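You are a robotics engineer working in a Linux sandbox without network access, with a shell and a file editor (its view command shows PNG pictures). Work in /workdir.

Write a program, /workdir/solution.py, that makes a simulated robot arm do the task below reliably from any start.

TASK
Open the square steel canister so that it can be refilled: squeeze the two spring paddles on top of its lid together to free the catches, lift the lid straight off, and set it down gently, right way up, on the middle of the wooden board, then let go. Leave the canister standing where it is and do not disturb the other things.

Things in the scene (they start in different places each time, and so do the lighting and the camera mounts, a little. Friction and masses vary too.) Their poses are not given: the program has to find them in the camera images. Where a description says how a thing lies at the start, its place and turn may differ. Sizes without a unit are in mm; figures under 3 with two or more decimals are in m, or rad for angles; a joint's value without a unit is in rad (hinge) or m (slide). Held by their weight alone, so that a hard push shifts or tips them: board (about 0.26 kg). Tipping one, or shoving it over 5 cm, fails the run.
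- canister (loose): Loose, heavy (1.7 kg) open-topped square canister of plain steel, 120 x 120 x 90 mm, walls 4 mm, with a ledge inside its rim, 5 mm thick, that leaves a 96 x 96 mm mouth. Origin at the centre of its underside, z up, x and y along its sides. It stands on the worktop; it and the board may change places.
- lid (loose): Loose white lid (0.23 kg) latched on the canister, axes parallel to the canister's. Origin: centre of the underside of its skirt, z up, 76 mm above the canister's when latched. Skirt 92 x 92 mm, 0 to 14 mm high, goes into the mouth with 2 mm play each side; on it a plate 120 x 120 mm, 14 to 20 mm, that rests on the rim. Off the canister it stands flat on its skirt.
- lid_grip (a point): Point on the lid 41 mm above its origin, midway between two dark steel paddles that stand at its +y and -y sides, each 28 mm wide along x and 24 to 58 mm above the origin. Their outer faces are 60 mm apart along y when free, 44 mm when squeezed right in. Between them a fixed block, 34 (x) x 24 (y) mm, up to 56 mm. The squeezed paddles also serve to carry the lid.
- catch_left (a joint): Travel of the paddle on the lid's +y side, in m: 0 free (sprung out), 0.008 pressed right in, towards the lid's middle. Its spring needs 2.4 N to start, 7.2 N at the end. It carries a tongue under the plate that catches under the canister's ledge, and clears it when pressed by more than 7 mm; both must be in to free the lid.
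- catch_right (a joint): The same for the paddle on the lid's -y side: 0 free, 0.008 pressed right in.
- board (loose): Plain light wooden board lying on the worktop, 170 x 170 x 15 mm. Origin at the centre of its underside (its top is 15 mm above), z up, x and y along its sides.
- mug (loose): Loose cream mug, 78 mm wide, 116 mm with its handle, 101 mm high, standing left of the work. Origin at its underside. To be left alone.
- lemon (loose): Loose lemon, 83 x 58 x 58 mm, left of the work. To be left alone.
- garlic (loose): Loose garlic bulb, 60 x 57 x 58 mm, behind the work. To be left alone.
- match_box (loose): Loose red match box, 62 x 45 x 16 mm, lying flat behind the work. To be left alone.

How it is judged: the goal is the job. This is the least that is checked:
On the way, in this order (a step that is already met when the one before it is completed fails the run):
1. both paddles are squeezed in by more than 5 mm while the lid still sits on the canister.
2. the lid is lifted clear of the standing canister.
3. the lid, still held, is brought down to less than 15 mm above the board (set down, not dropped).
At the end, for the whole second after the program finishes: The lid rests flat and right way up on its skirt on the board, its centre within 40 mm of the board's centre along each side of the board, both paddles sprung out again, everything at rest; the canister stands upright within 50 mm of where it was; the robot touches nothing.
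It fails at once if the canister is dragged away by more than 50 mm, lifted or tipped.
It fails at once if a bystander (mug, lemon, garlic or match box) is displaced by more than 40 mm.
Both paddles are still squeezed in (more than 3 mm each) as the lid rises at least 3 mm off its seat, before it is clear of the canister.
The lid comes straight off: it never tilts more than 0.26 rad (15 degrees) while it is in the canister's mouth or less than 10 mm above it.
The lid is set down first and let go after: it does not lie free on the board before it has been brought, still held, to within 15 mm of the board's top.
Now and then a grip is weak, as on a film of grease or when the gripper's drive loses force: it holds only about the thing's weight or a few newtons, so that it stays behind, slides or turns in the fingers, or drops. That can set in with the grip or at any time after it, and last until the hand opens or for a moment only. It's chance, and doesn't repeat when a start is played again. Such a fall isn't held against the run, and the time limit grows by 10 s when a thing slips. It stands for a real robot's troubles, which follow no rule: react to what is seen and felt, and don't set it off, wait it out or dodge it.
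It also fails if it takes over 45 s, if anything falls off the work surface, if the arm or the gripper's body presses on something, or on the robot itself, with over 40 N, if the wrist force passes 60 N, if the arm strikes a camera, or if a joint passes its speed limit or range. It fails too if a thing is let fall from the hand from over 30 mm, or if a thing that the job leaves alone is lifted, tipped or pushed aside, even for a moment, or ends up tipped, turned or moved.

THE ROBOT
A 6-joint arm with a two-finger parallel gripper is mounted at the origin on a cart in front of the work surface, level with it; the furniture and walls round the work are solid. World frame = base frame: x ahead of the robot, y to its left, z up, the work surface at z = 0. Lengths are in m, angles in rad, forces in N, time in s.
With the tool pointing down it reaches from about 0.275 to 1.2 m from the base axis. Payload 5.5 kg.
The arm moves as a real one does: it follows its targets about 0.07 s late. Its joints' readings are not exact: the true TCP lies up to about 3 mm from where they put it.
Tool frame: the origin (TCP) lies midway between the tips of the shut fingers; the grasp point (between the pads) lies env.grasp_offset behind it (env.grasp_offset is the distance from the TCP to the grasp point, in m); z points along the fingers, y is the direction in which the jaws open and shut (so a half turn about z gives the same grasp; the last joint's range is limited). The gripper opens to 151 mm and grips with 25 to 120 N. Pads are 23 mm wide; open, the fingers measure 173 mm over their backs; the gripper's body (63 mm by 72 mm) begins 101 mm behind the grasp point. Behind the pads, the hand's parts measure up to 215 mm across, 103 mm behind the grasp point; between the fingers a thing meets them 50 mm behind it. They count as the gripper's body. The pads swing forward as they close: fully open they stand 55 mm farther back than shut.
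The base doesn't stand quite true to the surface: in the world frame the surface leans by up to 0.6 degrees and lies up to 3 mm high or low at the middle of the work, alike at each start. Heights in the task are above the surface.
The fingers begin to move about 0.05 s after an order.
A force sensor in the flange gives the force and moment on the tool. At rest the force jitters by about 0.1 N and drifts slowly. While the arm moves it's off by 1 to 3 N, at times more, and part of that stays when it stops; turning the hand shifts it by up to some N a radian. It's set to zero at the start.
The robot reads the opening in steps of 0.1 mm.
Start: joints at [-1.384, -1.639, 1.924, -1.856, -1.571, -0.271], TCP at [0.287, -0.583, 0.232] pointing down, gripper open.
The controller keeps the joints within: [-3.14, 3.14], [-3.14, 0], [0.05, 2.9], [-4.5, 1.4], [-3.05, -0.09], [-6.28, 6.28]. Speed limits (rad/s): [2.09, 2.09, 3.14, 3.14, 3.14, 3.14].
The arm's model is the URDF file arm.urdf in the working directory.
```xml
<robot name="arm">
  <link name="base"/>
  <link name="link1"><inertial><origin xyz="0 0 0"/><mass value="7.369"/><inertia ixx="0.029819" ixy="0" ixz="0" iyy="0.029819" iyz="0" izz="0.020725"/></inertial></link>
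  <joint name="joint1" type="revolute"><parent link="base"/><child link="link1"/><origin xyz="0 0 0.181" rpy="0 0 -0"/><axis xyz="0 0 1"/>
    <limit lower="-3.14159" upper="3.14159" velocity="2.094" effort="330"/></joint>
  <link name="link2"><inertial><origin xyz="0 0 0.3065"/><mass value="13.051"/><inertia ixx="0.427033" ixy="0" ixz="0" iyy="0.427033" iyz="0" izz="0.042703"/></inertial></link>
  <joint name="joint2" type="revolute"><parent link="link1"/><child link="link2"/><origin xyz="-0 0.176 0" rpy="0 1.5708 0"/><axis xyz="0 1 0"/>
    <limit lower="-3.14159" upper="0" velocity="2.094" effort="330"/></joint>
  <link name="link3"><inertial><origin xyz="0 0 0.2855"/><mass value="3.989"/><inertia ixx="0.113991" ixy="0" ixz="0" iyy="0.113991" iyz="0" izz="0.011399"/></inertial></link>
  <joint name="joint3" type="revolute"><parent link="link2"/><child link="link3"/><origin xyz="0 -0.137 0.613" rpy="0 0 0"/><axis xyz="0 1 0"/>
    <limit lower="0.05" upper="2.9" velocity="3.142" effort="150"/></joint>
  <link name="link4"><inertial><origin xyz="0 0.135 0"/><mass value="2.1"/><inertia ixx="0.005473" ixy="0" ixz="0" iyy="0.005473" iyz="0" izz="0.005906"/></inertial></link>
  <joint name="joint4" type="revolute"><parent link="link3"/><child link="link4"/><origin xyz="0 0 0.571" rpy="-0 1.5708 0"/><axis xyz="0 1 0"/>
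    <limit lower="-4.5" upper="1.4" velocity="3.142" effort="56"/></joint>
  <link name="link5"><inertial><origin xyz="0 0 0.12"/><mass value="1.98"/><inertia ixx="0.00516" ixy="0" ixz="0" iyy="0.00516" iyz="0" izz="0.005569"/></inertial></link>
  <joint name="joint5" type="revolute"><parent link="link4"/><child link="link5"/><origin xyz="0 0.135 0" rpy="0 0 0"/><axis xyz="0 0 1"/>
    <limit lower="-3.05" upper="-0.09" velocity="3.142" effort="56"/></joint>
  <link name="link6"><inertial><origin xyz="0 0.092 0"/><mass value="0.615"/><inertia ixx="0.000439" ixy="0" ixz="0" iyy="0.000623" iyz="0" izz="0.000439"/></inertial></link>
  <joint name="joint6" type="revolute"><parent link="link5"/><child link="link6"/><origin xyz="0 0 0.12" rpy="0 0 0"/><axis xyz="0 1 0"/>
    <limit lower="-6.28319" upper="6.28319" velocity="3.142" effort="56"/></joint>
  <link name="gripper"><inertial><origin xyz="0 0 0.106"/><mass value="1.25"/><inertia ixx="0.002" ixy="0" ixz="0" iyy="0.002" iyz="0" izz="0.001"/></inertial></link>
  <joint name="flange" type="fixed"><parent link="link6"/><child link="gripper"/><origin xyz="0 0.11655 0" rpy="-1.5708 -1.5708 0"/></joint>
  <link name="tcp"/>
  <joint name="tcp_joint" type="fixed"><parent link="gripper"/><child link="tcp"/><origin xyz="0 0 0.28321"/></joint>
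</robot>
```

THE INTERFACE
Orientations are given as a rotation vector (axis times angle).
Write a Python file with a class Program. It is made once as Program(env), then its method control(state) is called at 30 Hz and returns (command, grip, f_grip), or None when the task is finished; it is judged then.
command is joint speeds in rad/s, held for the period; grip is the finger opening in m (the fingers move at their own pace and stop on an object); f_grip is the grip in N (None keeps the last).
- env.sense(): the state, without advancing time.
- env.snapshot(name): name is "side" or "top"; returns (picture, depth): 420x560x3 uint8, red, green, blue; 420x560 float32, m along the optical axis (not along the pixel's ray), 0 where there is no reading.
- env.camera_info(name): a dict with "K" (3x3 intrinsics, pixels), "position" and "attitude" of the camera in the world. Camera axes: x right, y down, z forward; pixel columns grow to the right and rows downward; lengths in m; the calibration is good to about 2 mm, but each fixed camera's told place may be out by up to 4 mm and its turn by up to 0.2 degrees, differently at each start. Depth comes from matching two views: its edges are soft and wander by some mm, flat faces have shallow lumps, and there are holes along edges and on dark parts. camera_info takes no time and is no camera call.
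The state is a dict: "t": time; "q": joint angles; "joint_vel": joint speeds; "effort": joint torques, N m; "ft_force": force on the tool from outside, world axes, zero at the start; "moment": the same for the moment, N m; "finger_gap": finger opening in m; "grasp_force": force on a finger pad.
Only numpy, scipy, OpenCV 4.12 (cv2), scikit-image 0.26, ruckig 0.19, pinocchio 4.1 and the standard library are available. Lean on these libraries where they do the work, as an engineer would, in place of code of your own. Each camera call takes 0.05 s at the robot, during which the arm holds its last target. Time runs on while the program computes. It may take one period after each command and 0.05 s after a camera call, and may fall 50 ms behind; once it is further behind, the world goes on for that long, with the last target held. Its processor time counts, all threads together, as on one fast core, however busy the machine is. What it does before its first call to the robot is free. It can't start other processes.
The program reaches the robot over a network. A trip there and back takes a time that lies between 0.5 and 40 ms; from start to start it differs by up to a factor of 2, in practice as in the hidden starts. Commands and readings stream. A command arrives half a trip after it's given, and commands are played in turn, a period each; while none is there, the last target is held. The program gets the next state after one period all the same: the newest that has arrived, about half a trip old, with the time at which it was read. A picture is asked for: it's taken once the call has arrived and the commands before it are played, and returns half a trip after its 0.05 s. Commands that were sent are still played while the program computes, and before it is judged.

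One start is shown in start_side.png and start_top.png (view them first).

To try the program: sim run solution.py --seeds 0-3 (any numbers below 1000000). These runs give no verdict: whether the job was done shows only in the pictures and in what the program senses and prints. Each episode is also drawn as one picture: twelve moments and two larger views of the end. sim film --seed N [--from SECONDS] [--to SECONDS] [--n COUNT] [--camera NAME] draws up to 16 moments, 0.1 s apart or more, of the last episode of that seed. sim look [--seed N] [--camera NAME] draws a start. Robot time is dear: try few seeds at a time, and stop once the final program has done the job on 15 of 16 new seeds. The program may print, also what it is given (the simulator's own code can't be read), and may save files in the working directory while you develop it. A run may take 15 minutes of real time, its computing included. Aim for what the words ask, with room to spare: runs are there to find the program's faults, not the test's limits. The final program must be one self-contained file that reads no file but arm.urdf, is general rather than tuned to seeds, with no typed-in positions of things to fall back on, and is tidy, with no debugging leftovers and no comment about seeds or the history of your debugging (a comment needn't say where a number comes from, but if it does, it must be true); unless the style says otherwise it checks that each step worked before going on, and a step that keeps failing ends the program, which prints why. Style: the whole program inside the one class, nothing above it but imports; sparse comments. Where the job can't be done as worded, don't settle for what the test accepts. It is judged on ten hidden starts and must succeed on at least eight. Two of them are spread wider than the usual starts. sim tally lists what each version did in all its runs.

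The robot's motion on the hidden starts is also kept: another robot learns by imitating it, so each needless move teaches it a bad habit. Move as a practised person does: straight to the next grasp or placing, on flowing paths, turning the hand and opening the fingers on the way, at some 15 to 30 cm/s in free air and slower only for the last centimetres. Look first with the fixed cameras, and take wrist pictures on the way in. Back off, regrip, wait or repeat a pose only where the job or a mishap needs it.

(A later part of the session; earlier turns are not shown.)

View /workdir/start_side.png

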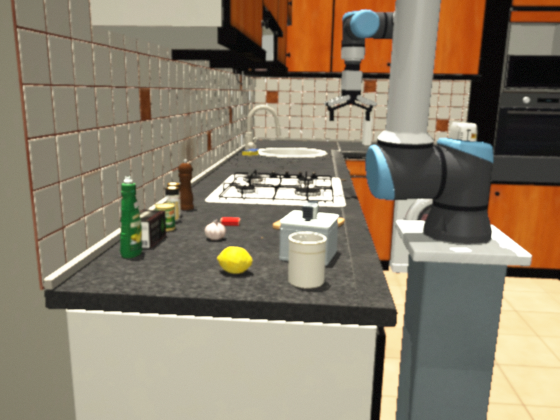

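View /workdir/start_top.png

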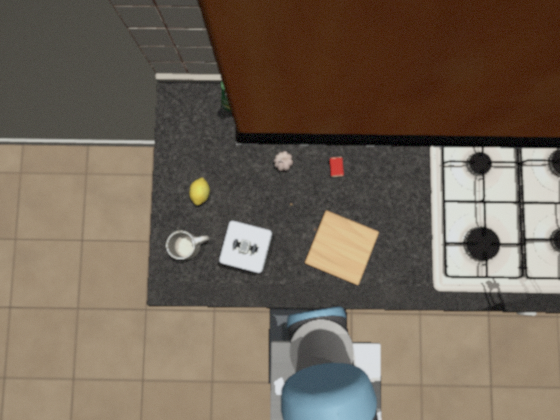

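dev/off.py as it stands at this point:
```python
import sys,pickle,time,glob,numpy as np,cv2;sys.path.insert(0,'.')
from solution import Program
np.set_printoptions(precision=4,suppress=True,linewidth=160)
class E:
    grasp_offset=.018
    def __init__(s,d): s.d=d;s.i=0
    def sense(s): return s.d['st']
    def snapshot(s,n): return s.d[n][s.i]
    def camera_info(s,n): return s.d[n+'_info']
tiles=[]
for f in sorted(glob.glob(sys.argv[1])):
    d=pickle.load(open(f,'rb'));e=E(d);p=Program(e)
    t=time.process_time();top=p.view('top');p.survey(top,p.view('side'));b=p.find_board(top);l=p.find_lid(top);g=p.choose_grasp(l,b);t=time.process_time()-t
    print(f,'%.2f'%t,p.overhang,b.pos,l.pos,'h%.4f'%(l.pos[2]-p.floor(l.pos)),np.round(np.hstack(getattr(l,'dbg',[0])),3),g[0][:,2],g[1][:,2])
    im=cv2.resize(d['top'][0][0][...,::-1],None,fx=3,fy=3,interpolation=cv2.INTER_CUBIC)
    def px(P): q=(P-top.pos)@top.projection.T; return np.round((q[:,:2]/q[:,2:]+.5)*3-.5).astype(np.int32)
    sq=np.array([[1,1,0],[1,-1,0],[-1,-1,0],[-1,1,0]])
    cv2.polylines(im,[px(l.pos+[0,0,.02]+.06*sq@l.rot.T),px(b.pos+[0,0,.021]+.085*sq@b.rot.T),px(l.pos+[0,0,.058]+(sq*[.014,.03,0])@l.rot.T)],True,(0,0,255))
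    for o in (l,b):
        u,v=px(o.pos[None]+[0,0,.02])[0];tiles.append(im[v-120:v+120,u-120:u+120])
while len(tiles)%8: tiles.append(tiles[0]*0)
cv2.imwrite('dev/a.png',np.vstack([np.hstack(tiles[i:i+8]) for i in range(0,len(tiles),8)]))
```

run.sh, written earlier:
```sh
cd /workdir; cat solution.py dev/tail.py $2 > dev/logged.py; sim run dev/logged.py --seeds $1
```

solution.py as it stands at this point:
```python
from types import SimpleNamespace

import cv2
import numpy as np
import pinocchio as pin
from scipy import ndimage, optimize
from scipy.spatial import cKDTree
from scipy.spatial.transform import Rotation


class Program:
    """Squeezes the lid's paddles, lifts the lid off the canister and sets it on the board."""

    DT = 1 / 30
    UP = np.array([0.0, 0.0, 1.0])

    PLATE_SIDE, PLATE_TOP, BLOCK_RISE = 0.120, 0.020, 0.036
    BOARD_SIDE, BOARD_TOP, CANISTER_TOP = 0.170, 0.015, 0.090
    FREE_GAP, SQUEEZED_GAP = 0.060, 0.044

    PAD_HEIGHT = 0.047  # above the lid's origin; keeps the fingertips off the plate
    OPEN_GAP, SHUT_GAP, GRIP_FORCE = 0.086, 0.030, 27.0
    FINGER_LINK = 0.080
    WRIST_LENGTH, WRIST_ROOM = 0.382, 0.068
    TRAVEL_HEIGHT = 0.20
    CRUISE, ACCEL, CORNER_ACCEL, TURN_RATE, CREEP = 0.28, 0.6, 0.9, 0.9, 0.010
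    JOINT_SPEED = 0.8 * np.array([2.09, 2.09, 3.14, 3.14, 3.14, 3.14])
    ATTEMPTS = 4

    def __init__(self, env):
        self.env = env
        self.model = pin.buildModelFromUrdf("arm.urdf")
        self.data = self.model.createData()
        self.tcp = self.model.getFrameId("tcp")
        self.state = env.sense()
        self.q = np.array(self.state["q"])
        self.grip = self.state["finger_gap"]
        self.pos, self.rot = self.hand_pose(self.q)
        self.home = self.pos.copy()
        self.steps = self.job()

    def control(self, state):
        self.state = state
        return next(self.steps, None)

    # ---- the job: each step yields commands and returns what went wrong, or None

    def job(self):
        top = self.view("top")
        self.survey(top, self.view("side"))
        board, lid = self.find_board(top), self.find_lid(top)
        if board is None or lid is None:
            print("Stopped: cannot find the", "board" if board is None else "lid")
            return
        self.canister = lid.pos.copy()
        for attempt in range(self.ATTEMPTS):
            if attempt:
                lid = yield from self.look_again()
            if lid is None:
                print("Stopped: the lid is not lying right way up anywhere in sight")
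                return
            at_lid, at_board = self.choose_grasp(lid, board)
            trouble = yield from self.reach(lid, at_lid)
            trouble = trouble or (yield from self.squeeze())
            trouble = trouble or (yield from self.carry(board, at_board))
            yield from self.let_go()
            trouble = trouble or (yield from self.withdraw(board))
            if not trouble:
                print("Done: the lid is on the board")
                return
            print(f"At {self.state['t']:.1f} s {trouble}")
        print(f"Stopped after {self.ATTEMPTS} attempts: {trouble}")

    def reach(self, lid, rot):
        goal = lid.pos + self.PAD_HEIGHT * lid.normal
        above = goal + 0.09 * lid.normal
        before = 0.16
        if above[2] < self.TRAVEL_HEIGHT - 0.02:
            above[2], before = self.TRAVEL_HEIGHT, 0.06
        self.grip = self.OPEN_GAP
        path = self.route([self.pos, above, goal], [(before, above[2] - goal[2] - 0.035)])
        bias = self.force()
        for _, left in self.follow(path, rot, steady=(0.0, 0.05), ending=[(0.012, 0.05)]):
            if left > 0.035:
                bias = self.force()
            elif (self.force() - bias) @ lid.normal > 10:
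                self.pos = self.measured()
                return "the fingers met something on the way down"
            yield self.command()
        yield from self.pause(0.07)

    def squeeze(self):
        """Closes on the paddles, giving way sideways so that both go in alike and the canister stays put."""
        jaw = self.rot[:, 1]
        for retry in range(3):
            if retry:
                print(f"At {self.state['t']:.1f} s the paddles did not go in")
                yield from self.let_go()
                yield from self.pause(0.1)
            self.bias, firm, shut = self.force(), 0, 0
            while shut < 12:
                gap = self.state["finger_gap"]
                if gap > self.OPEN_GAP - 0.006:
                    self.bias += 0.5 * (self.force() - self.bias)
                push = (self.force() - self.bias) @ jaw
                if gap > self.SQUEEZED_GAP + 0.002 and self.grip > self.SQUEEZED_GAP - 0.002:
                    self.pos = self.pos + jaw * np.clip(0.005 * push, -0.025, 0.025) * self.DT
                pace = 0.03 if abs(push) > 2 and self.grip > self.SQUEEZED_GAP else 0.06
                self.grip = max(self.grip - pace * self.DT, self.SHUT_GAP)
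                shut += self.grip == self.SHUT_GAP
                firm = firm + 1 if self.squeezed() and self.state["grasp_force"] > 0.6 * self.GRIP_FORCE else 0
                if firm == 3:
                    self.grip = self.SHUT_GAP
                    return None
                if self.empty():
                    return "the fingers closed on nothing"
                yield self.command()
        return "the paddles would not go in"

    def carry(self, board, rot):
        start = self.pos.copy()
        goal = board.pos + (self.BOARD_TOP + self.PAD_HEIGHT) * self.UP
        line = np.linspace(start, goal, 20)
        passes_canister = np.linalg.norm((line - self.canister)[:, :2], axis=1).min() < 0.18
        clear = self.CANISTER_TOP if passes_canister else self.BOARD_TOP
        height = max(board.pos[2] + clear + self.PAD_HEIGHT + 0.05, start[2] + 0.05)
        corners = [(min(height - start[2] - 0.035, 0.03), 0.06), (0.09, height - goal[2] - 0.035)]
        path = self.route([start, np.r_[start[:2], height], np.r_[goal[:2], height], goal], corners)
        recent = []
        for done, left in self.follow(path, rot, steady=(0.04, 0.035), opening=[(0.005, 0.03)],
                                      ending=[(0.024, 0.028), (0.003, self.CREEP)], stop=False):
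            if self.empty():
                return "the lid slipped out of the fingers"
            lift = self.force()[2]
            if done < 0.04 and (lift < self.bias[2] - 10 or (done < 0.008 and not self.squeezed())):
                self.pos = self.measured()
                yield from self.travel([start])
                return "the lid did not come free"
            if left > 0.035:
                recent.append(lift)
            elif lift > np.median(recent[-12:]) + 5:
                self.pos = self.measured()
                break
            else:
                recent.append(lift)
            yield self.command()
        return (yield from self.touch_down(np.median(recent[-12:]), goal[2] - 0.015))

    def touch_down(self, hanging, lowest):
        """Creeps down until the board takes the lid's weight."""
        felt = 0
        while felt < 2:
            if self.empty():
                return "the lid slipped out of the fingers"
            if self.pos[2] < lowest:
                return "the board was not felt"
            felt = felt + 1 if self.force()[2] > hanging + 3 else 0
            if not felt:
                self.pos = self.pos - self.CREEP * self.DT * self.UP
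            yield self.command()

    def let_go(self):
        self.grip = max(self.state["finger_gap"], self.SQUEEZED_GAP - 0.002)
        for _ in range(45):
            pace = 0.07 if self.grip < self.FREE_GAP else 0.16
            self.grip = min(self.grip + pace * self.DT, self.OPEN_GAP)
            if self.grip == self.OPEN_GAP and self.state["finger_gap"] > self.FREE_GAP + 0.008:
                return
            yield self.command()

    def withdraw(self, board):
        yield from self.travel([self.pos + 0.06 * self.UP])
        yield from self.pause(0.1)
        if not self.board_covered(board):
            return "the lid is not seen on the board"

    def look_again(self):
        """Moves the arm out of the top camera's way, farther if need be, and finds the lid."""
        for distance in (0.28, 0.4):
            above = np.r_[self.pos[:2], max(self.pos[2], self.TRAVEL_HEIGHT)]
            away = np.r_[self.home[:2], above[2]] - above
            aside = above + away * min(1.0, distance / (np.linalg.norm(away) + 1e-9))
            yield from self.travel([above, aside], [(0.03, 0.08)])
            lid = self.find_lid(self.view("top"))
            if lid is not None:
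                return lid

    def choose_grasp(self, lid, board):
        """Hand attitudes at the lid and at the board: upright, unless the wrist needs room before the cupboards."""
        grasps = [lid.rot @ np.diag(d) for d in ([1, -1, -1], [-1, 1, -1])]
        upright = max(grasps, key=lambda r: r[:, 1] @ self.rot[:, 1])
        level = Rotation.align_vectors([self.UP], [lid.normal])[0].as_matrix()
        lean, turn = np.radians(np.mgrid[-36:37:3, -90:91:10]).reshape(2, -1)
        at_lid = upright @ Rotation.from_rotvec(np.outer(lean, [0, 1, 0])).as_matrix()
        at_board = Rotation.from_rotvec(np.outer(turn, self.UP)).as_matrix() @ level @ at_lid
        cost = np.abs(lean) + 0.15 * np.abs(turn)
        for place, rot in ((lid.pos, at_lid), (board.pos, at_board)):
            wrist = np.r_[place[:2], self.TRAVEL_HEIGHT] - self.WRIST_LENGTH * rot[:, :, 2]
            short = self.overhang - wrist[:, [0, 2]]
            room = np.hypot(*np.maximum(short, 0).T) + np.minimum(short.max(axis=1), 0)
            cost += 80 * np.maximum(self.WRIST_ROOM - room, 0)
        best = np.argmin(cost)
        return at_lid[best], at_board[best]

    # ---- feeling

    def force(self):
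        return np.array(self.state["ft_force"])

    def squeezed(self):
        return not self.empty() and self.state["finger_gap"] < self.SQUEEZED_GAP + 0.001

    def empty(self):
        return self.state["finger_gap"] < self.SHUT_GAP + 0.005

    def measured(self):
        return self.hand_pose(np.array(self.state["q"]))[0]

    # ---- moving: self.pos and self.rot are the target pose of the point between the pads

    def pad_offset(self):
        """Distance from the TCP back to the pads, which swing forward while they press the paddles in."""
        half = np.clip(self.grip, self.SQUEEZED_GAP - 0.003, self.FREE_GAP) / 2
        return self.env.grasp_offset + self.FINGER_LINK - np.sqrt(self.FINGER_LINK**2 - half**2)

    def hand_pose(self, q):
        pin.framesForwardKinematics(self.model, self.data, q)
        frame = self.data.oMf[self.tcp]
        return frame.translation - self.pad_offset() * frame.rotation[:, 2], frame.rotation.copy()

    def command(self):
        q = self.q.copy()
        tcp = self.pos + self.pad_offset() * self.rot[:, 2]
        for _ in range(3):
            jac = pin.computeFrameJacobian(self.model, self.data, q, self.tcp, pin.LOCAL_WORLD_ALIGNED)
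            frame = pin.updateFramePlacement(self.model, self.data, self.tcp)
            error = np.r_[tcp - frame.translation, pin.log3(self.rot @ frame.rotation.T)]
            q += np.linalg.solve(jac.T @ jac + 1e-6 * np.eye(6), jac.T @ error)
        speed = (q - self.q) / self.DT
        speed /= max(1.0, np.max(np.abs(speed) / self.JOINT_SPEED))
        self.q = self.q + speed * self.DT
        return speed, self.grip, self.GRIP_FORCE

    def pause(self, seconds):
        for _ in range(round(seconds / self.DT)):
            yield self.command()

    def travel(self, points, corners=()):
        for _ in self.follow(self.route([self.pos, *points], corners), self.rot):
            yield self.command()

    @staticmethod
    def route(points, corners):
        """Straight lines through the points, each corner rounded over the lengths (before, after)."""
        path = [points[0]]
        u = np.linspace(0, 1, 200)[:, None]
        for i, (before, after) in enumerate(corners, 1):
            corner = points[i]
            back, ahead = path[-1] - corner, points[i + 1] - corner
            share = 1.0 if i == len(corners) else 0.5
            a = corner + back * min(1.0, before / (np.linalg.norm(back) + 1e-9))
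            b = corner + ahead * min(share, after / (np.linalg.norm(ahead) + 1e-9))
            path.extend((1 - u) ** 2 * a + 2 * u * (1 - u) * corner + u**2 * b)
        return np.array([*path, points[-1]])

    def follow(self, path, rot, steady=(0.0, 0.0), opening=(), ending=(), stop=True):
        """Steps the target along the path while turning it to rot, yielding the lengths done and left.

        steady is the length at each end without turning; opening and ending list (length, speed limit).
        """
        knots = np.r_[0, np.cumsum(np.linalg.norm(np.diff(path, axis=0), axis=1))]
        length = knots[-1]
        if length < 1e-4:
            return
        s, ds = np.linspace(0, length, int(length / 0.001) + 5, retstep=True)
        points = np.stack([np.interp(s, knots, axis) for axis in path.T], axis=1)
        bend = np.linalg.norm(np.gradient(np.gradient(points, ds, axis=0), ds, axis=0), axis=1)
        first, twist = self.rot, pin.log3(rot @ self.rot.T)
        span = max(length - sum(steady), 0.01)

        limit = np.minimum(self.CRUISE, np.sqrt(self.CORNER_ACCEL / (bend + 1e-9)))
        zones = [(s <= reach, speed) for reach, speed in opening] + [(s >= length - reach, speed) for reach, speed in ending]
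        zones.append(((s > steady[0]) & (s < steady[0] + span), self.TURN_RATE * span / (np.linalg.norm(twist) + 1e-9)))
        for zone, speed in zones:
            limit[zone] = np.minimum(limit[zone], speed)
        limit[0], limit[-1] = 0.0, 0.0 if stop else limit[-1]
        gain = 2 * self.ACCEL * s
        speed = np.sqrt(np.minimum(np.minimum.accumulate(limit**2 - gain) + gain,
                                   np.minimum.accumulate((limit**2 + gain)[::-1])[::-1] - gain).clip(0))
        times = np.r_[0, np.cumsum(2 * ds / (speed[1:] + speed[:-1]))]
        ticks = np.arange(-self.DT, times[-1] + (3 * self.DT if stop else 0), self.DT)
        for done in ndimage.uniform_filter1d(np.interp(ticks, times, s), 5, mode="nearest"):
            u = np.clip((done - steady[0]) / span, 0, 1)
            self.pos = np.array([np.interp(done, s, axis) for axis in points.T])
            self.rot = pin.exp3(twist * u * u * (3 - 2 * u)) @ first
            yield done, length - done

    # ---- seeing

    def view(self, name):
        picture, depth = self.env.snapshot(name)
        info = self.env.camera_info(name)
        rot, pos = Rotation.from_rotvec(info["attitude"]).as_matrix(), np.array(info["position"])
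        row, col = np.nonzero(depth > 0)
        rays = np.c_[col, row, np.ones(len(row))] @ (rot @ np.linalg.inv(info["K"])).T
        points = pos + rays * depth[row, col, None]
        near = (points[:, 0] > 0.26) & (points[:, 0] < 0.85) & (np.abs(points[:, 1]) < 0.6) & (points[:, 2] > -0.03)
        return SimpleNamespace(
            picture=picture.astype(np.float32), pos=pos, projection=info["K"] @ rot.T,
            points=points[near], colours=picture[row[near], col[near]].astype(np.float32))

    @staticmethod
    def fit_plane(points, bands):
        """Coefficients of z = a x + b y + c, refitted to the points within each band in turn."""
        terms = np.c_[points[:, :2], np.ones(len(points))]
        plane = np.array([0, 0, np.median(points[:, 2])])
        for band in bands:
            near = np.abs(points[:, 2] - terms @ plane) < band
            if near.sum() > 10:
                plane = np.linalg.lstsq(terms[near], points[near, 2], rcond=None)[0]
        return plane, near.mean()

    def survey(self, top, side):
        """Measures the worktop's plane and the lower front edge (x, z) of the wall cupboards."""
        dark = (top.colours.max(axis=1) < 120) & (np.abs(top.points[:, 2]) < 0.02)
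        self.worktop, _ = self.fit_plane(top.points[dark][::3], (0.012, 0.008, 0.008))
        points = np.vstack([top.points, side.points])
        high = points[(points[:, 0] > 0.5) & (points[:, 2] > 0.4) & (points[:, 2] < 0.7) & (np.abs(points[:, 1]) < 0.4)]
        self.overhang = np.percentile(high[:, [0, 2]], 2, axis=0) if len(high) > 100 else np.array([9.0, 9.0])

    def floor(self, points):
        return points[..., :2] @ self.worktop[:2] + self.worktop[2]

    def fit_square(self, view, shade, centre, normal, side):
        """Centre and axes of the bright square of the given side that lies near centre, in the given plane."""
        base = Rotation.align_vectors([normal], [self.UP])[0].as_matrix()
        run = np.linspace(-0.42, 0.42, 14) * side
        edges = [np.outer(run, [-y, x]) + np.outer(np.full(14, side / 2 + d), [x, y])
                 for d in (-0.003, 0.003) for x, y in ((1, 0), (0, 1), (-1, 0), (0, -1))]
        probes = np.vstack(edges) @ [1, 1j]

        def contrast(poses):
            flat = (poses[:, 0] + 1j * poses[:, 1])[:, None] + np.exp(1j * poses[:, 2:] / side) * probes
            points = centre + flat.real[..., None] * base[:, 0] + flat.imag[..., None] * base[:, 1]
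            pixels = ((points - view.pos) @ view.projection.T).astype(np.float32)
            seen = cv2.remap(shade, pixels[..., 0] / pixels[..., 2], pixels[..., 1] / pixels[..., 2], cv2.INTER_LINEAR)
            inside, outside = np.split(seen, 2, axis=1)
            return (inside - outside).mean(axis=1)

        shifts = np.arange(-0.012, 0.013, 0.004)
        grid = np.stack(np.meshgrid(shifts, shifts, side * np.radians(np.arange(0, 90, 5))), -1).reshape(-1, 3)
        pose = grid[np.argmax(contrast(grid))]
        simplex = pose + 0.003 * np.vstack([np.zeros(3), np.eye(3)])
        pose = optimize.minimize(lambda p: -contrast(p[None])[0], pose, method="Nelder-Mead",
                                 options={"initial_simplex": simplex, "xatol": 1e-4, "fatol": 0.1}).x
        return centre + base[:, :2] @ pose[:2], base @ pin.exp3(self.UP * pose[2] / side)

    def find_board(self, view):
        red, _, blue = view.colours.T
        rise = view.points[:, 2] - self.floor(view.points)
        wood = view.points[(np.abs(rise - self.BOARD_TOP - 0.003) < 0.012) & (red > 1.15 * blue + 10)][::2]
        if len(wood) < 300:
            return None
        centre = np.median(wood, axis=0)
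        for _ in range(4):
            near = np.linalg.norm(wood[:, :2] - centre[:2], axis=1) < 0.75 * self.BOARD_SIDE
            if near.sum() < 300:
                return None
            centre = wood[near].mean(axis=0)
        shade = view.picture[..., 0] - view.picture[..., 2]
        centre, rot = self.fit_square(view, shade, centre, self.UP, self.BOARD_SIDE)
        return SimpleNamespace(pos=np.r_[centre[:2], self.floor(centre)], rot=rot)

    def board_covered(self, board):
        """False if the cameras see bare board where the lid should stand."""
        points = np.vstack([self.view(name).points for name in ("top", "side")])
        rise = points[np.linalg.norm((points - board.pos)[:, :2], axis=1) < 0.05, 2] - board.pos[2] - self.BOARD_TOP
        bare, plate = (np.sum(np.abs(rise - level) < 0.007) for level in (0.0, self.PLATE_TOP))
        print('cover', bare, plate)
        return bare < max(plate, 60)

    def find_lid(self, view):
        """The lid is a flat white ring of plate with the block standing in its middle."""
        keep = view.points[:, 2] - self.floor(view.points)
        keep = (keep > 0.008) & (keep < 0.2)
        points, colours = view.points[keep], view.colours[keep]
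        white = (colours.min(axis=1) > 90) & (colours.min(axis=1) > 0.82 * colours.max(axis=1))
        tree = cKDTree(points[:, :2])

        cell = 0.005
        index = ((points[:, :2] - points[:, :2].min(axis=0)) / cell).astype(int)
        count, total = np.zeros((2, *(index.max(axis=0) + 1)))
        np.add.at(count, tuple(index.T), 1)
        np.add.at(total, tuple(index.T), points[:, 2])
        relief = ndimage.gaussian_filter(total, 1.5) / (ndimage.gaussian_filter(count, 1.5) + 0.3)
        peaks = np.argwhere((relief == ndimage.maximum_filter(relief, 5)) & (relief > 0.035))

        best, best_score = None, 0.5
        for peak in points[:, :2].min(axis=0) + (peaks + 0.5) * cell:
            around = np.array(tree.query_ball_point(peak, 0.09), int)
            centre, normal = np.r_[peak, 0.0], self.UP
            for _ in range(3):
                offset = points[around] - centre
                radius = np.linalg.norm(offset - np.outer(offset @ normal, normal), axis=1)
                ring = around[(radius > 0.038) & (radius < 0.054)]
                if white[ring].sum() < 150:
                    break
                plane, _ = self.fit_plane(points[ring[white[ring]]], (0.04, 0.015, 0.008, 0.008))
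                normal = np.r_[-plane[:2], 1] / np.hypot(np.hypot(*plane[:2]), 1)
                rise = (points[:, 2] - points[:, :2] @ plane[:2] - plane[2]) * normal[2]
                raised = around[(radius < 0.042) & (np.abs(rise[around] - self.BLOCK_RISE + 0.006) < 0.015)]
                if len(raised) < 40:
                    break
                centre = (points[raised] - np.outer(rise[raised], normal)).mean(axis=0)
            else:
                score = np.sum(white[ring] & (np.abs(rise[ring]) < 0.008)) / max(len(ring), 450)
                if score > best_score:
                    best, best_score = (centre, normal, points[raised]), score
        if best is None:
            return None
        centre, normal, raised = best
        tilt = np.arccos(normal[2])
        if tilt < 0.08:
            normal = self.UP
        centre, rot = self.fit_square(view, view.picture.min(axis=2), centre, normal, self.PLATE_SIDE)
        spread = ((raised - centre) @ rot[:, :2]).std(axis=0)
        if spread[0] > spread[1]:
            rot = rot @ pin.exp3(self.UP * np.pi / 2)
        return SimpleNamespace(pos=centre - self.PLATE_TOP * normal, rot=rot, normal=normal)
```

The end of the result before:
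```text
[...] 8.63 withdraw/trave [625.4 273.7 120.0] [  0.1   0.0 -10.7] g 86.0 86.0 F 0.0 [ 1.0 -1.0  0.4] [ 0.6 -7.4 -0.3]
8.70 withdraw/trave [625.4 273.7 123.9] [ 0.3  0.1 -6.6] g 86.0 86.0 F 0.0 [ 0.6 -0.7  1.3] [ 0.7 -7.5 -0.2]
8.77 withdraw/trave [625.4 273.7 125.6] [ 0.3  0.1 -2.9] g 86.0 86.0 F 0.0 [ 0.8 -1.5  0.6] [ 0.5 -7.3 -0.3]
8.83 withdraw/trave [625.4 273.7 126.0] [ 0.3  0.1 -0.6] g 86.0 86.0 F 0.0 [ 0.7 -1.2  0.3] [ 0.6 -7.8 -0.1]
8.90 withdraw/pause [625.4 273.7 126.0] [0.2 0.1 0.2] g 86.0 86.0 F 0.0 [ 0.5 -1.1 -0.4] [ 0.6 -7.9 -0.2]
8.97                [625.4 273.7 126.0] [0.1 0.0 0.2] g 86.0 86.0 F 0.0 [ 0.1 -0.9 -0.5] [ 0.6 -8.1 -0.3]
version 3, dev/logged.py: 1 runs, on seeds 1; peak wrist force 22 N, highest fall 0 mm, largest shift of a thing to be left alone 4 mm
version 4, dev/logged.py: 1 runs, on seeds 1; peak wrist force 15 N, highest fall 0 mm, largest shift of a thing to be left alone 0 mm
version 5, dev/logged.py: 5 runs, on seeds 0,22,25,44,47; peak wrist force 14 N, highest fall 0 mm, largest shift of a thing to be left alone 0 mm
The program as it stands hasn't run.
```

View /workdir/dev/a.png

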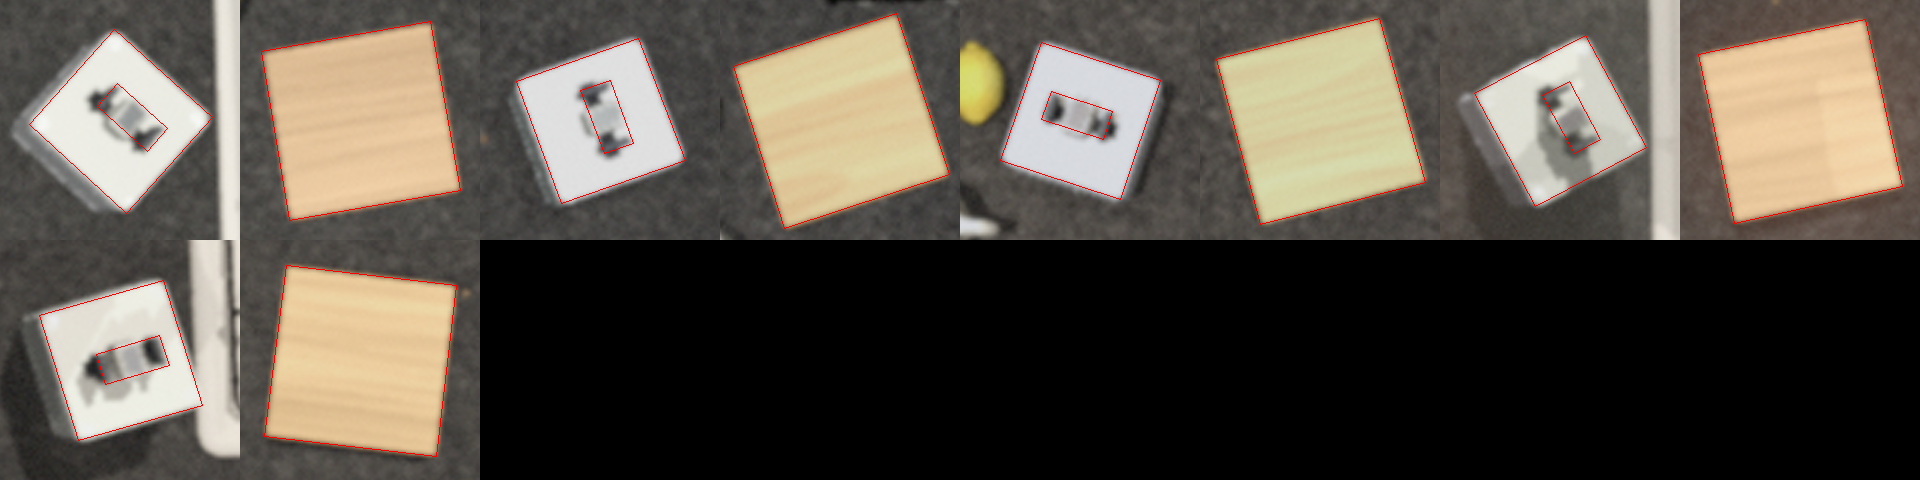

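```bash
cd /workdir; sh dev/run.sh 100-107 | grep -v "drawn\|printed"; sim tally | tail -2
```

```text
seed 100: ran (10.21 s, 0.05 s of it while the program computed)
  peaks (forces smoothed over 0.04 s; joint_speed as a share of its limit): {'wrist_N': 8.35, 'joint_speed': 0.36}
    board [ 0.6046  0.2155 -0.0012]
    lid (array([ 0.5119, -0.1109,  0.0765]), array([0., 0., 1.]), array([-0.79,  0.62,  0.  ]))
    cover 29 308
    Done: the lid is on the board
    log 8
seed 101: ran (10.87 s)
  peaks (forces smoothed over 0.04 s; joint_speed as a share of its limit): {'wrist_N': 11.55, 'joint_speed': 0.36}
    board [ 0.4478 -0.0894 -0.0041]
    lid (array([0.4334, 0.2065, 0.0723]), array([0., 0., 1.]), array([-0.24,  0.97,  0.  ]))
    cover 0 96
    Done: the lid is on the board
    log 9
seed 102: ran (9.56 s)
  peaks (forces smoothed over 0.04 s; joint_speed as a share of its limit): {'wrist_N': 10.65, 'joint_speed': 0.34}
    board [0.4185 0.1121 0.0065]
    lid (array([ 0.4012, -0.2001,  0.0837]), array([0., 0., 1.]), array([-0.18,  0.98,  0.  ]))
    cover 28 241
    Done: the lid is on the board
    log 7
seed 103: ran (11.54 s)
  peaks (forces smoothed over 0.04 s; joint_speed as a share of its limit): {'wrist_N': 9.95, 'joint_speed': 0.33}
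    board [ 0.5089 -0.117  -0.0019]
    lid (array([0.5127, 0.2635, 0.0742]), array([0., 0., 1.]), array([-0.98, -0.2 ,  0.  ]))
    cover 0 312
    Done: the lid is on the board
    log 10
seed 104: ran (10.09 s, 0.07 s of it while the program computed)
  peaks (forces smoothed over 0.04 s; joint_speed as a share of its limit): {'wrist_N': 8.62, 'joint_speed': 0.33}
    board [ 0.4358  0.2243 -0.0013]
    lid (array([ 0.4442, -0.1324,  0.0756]), array([0., 0., 1.]), array([-0.97,  0.23,  0.  ]))
    cover 0 136
    Done: the lid is on the board
    log 11
seed 105: ran (10.25 s)
  peaks (forces smoothed over 0.04 s; joint_speed as a share of its limit): {'wrist_N': 15.59, 'joint_speed': 0.27}
    board [0.4891 0.1666 0.0115]
    lid (array([ 0.5267, -0.0405,  0.0866]), array([0., 0., 1.]), array([-0.81, -0.59,  0.  ]))
    cover 12 148
    Done: the lid is on the board
    log 12
seed 106: ran (11.21 s)
  peaks (forces smoothed over 0.04 s; joint_speed as a share of its limit): {'wrist_N': 14.34, 'joint_speed': 0.35}
    board [ 0.4328 -0.0796  0.0074]
    lid (array([0.4555, 0.2364, 0.0825]), array([0., 0., 1.]), array([-0.96, -0.29,  0.  ]))
    cover 0 306
    Done: the lid is on the board
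    log 13
seed 107: ran (10.46 s, 0.07 s of it while the program computed)
  peaks (forces smoothed over 0.04 s; joint_speed as a share of its limit): {'wrist_N': 13.96, 'joint_speed': 0.28}
    board [0.405  0.2377 0.0056]
    lid (array([ 0.5159, -0.0101,  0.0811]), array([0., 0., 1.]), array([-0.1 ,  0.99,  0.  ]))
    cover 11 124
    Done: the lid is on the board
    log 14
8 run
version 5, dev/logged.py: 13 runs, on seeds 0,22,25,44,47,100-107; peak wrist force 16 N, highest fall 0 mm, largest shift of a thing to be left alone 0 mm
The program as it stands hasn't run.
```

```bash
cd /workdir; cat > dev/h.py <<'E'
import sys,pickle,glob,numpy as np;sys.path.insert(0,'.')
from solution import Program
np.set_printoptions(precision=1,suppress=True,linewidth=160)
class E:
    grasp_offset=.018
    def __init__(s,d): s.d=d;s.i=0
    def sense(s): return s.d['st']
    def snapshot(s,n): return s.d[n][s.i]
    def camera_info(s,n): return s.d[n+'_info']
T=[]
for f in sorted(glob.glob('dev/g[2-7].pkl'))+sorted(glob.glob('dev/r*.pkl'))[1:]:
    d=pickle.load(open(f,'rb'));p=Program(E(d));o=[]
    for n in('top','side'):
        v=p.view(n);m=(v.colours.max(1)<120)&(abs(v.points[:,2])<.02)&(abs(v.points[:,1]-.1)<.35)
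        pl,_=p.fit_plane(v.points[m],(.012,.008,.008));o+=[pl@[.5,.1,1],pl[0],pl[1]]
    T.append(o);x=''
    if 'log' in d:
        L=d['log'];sq=[r for r in L if r['ph'].startswith('squeeze')];td=[r for r in L if r['ph'].startswith('let_go')]
        x=((sq[-1]['ref']-sq[0]['ref'])@sq[0]['rot'][:,1]*1e3).round(1),((td[-1]['ref'][2]-sq[-1]['ref'][2])*1e3+61).round(1),'minFz',round(min(r['ft_force'][2]-sq[0]['ft_force'][2] for r in L if r['ph']=='carry'),1),'maxlat',round(max(np.linalg.norm((r['ft_force']-sq[0]['ft_force'])[:2]) for r in sq),1)
    print(f,np.array(o)*1e3,*x)
T=np.array(T)*1e3;print(T.mean(0),T.std(0),((T[:,0]+T[:,3])/2).std())
E
python3 dev/h.py
```

```text
dev/g2.pkl [ 2.5 -2.2 -1.4 -4.1 -2.2 -1.9]
dev/g3.pkl [  1.2  -5.7  -3.9   7.6  -3.9 -10.6]
dev/g4.pkl [ 1.  -6.5 -3.3 -1.4 -5.9 -0.4]
dev/g5.pkl [ 3.6 -3.7 -2.   2.2 -2.6 -1.2]
dev/g6.pkl [ 5.1 -0.5 -4.5  5.8  1.4 -2.1]
dev/g7.pkl [ 1.7  0.9 -2.4  6.  -3.4 -6.4]
dev/r001.pkl [ 4.3 -5.   1.3  3.1 -2.6 -5.5] -1.4 1.0 minFz -5.7 maxlat 3.3
dev/r002.pkl [ 7.7 -5.2 -1.1 -0.7 -3.2  0.5] -0.2 -0.2 minFz -4.7 maxlat 3.0
dev/r003.pkl [ 3.5 -1.8 -1.6 -1.2 -2.6 -2.1] 2.8 -0.2 minFz -4.9 maxlat 6.3
dev/r004.pkl [ 1.3 -2.9 -1.3  4.  -6.1 -3.2] 0.4 1.0 minFz -4.5 maxlat 3.3
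dev/r005.pkl [ 1.4 -5.7 -3.9  2.5 -4.4 -1.6] -0.2 -1.0 minFz -4.3 maxlat 3.4
dev/r006.pkl [ 3.5  0.5 -1.9  6.2 -1.9 -3.4] -2.0 -1.3 minFz -4.8 maxlat 3.1
dev/r007.pkl [ 6.6 -0.8 -1.3  7.2 -4.5 -8.4] -0.6 -0.8 minFz -4.3 maxlat 2.0
dev/r008.pkl [ 0.  -6.3 -3.9  0.8 -5.2 -4.3] 3.0 -0.6 minFz -4.9 maxlat 6.4
dev/r009.pkl [-5.1 -1.3 -3.2  6.3  0.5 -3.6] 0.2 0.9 minFz -5.1 maxlat 3.6
dev/r010.pkl [-1.7 -1.1  1.1  2.4 -6.8  2.4] 2.7 0.8 minFz -3.9 maxlat 3.0
dev/r011.pkl [-1.2 -6.6 -3.7  4.2 -7.3 -3.1] 0.2 -0.4 minFz -5.7 maxlat 3.1
dev/r012.pkl [11.4 -0.9  0.9  3.9 -2.6 -4.1] 5.3 -0.5 minFz -5.0 maxlat 4.9
dev/r013.pkl [ 6.9 -5.4 -0.   5.7 -3.7 -9.1] 0.7 0.6 minFz -4.5 maxlat 2.2
dev/r014.pkl [ 6.1 -1.6 -4.3  2.2 -3.3 -6.1] -2.1 -0.6 minFz -4.8 maxlat 3.8
[ 3.  -3.1 -2.   3.1 -3.5 -3.7] [3.6 2.4 1.8 3.1 2.1 3.2] 2.3749193879531156
```

```bash
cd /workdir; python3 - <<'E'
import pickle,glob
for f in sorted(glob.glob('dev/r*.pkl'))[1:]:
    L=[r for r in pickle.load(open(f,'rb'))['log'] if r['ph']=='carry'][2:]
    print(f,[round(g(r['finger_gap'] for r in L)*1e3,1) for g in(min,max)],[round(g(r['grasp_force'] for r in L),1) for g in(min,max)])
s=open('solution.py').read()
s=s.replace('''        self.home = self.pos.copy()
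''','''        self.home = self.pos.copy()
        self.height_fix = {"top": 0.0, "side": 0.0}
''')
s=s.replace("PAD_HEIGHT = 0.047","PAD_HEIGHT = 0.048")
s=s.replace('''        rot, pos = Rotation.from_rotvec(info["attitude"]).as_matrix(), np.array(info["position"])
''','''        rot = Rotation.from_rotvec(info["attitude"]).as_matrix()
        pos = info["position"] + self.height_fix[name] * self.UP
''')
s=s.replace("            picture=picture.astype(np.float32), pos","            name=name, picture=picture.astype(np.float32), pos")
old=s[s.index('        """Measures the worktop'):s.index('        points = np.vstack([top.points, side.points])')]
s=s.replace(old,'''        """Measures the worktop's plane, levels both cameras on it, and finds the cupboards' lower front edge (x, z)."""
        patches = [v.points[(v.colours.max(axis=1) < 120) & (np.abs(v.points[:, 2]) < 0.025)] for v in (top, side)]
        planes = np.array([self.fit_plane(patch, (0.012, 0.008, 0.008)) for patch in patches])
        levels = planes @ np.r_[patches[0][:, :2].mean(axis=0), 1]
        level = np.clip(levels.mean(), -self.WORKTOP_OFFSET, self.WORKTOP_OFFSET)
        for view, fix in zip((top, side), level - levels):
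            self.height_fix[view.name] = fix
            view.pos[2] += fix
            view.points[:, 2] += fix
        self.worktop = planes[0] + self.height_fix["top"] * self.UP
''')
s=s.replace("return plane, near.mean()","return plane").replace("plane, _ = self.fit_plane","plane = self.fit_plane")
s=s.replace("    FREE_GAP, SQUEEZED_GAP = 0.060, 0.044\n","    FREE_GAP, SQUEEZED_GAP = 0.060, 0.044\n    WORKTOP_OFFSET = 0.003\n")
open('solution.py','w').write(s)
E
OMP_NUM_THREADS=1 python3 dev/off.py 'dev/r*.pkl'
cat > dev/inj.py <<'E'

Logged = Program
class Program(Logged):
    def carry(s,board,rot):
        s.n=getattr(s,'n',0)+1; s.start=s.pos.copy(); s.board=board; s.incarry=True
        r=yield from Logged.carry(s,board,rot); s.incarry=False
        return r
    def control(s,state):
        r=Logged.control(s,state)
        if r is None: return r
        if getattr(s,'incarry',False) and s.n==1 and not hasattr(s,'t0'):
            p=s.measured(); d0=np.linalg.norm((p-s.start)[:2]); d1=np.linalg.norm((p-s.board.pos)[:2]); up=p[2]-s.start[2]
            if eval(WHEN): s.t0=state['t']; print('inject',s.t0,p.round(3))
        if hasattr(s,'t0') and state['t']<s.t0+DUR: r=(r[0],0.066,r[2])
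        return r
E
inj(){ (cat dev/inj.py; echo "WHEN='$2';DUR=${3:-0.4}") > dev/i2.py; sh dev/run.sh $1-$1 dev/i2.py | grep -v "printed\|1 run"; }
inj 103 'd1<0.16'; inj 104 'd0>0.004'; inj 106 'up>0.008'
```

```text
dev/r001.pkl [41.3, 41.5] [30.1, 31.2]
dev/r002.pkl [41.4, 41.5] [27.4, 27.9]
dev/r003.pkl [41.6, 41.7] [27.3, 28.0]
dev/r004.pkl [41.7, 41.8] [27.4, 27.9]
dev/r005.pkl [41.7, 41.8] [27.3, 27.9]
dev/r006.pkl [41.6, 41.7] [27.5, 27.9]
dev/r007.pkl [41.4, 41.6] [27.3, 27.9]
dev/r008.pkl [41.7, 41.8] [27.3, 27.8]
dev/r009.pkl [41.9, 42.0] [27.5, 28.4]
dev/r010.pkl [41.8, 41.9] [27.3, 28.3]
dev/r011.pkl [41.8, 41.9] [27.2, 28.2]
dev/r012.pkl [41.3, 41.4] [27.2, 27.9]
dev/r013.pkl [41.5, 41.6] [27.3, 27.8]
dev/r014.pkl [41.5, 41.6] [27.5, 27.9]
dev/r000.pkl 0.27 [0.6098 0.5106] [ 0.4849 -0.0881  0.0031] [0.4899 0.2732 0.0775] h0.0745 [0] [ 0.  0. -1.] [ 0.  0. -1.]
dev/r001.pkl 0.24 [0.6098 0.5106] [ 0.4849 -0.0881  0.0031] [0.4899 0.2732 0.0775] h0.0745 [0] [ 0.  0. -1.] [ 0.  0. -1.]
dev/r002.pkl 0.25 [0.6148 0.5062] [0.6007 0.3159 0.0022] [ 0.4991 -0.1904  0.0798] h0.0765 [0] [ 0.1151 -0.1059 -0.9877] [ 0.1444 -0.0601 -0.9877]
dev/r003.pkl 0.25 [0.6133 0.5105] [0.6256 0.2737 0.0004] [ 0.4911 -0.064   0.0779] h0.0763 [0] [ 0.0792 -0.2464 -0.9659] [ 0.2191 -0.1378 -0.9659]
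dev/r004.pkl 0.20 [0.6121 0.5082] [ 0.4962 -0.1538  0.0029] [0.5629 0.272  0.0782] h0.0759 [0] [ 0.0499 -0.0157 -0.9986] [ 0.0499 -0.0157 -0.9986]
dev/r005.pkl 0.19 [0.6102 0.5122] [0.4313 0.08   0.0024] [ 0.4722 -0.1976  0.0787] h0.0755 [0] [ 0.  0. -1.] [ 0.  0. -1.]
dev/r006.pkl 0.20 [0.6154 0.5107] [0.4918 0.2123 0.0027] [ 0.4042 -0.2151  0.0792] h0.0756 [0] [ 0.  0. -1.] [ 0.  0. -1.]
dev/r007.pkl 0.19 [0.6152 0.5094] [0.4185 0.1121 0.003 ] [ 0.4012 -0.2001  0.0802] h0.0769 [0] [ 0.  0. -1.] [ 0.  0. -1.]
dev/r008.pkl 0.18 [0.6119 0.5077] [ 0.6046  0.2155 -0.0007] [ 0.5119 -0.1109  0.077 ] h0.0758 [0] [ 0.1599  0.2035 -0.9659] [ 0.1599  0.2035 -0.9659]
dev/r009.pkl 0.19 [0.6127 0.5055] [ 0.4481 -0.0897  0.0015] [0.4334 0.2065 0.078 ] h0.0776 [0] [ 0.  0. -1.] [ 0.  0. -1.]
dev/r010.pkl 0.21 [0.6131 0.5073] [ 0.5088 -0.1172  0.0002] [0.5127 0.2635 0.0763] h0.0759 [0] [ 0.  0. -1.] [ 0.  0. -1.]
dev/r011.pkl 0.21 [0.6096 0.5121] [0.4357 0.2243 0.0014] [ 0.4442 -0.1324  0.0782] h0.0757 [0] [ 0.  0. -1.] [ 0.  0. -1.]
dev/r012.pkl 0.27 [0.6124 0.5099] [0.4891 0.1667 0.003 ] [ 0.5267 -0.0405  0.0781] h0.0751 [0] [ 0.  0. -1.] [ 0.  0. -1.]
dev/r013.pkl 0.21 [0.6095 0.5082] [ 0.433  -0.0796  0.0036] [0.4555 0.2364 0.0787] h0.0755 [0] [ 0.  0. -1.] [ 0.  0. -1.]
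dev/r014.pkl 0.21 [0.6116 0.5117] [0.405  0.2377 0.0024] [ 0.5159 -0.0101  0.0779] h0.0745 [0] [ 0.  0. -1.] [ 0.  0. -1.]
seed 103: ran (18.63 s)
  peaks (forces smoothed over 0.04 s; joint_speed as a share of its limit): {'wrist_N': 13.03, 'joint_speed': 0.48}
    board [ 5.088e-01 -1.172e-01  2.000e-04]
    lid (array([0.5127, 0.2635, 0.0763]), array([0., 0., 1.]), array([-0.98, -0.2 ,  0.  ]))
    inject 6.8417 [0.509 0.038 0.188]
    At 7.9 s the lid slipped out of the fingers
    lid (array([ 0.5125, -0.0247,  0.0114]), array([-0.029,  0.241,  0.97 ]), array([-0.99, -0.14,  0.  ]))
    cover 0 367
    Done: the lid is on the board
    log 15
seed 103 drawn, picture: /workdir/pics/film_24_103.png
seed 104: stopped at 9.67 s: the force at the wrist passed 60 N (9.67 s, 0.08 s of it while the program computed)
  peaks (forces smoothed over 0.04 s; joint_speed as a share of its limit): {'wrist_N': 71.02, 'joint_speed': 0.34}
    board [0.4357 0.2243 0.0014]
    lid (array([ 0.4442, -0.1324,  0.0782]), array([0., 0., 1.]), array([-0.97,  0.23,  0.  ]))
    inject 4.5917 [ 0.444 -0.128  0.174]
    At 5.7 s the lid slipped out of the fingers
    lid (array([ 0.6856, -0.4465, -0.0046]), array([0., 0., 1.]), array([-1.  ,  0.01,  0.  ]))
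    At 9.6 s the fingers met something on the way down
seed 104 drawn, picture: /workdir/pics/film_25_104.png
seed 106: ran (17.77 s)
  peaks (forces smoothed over 0.04 s; joint_speed as a share of its limit): {'wrist_N': 11.25, 'joint_speed': 0.35}
    board [ 0.433  -0.0796  0.0036]
    lid (array([0.4555, 0.2364, 0.0787]), array([0., 0., 1.]), array([-0.96, -0.29,  0.  ]))
    inject 5.475 [0.454 0.236 0.136]
    At 6.5 s the lid slipped out of the fingers
    lid (array([0.4541, 0.236 , 0.0896]), array([0., 0., 1.]), array([-0.96, -0.29,  0.  ]))
    cover 0 291
    Done: the lid is on the board
    log 16
seed 106 drawn, picture: /workdir/pics/film_26_106.png
```

```bash
cd /workdir; sim film --seed 104 --from 4.4 --to 7.4 --n 12; sim tally | tail -4
```

View /workdir/pics/film_25_104.png

View /workdir/pics/film_24_103.png

```text
picture: /workdir/pics/part_0_104.png
version 6, dev/logged.py: 1 runs, on seeds 103; peak wrist force 13 N, highest fall 101 mm, largest shift of a thing to be left alone 0 mm
version 7, dev/logged.py: 1 runs, on seeds 104; peak wrist force 71 N, highest fall 39 mm, largest shift of a thing to be left alone 0 mm
version 8, dev/logged.py: 1 runs, on seeds 106; peak wrist force 11 N, highest fall 10 mm, largest shift of a thing to be left alone 0 mm
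The program as it stands hasn't run.
```

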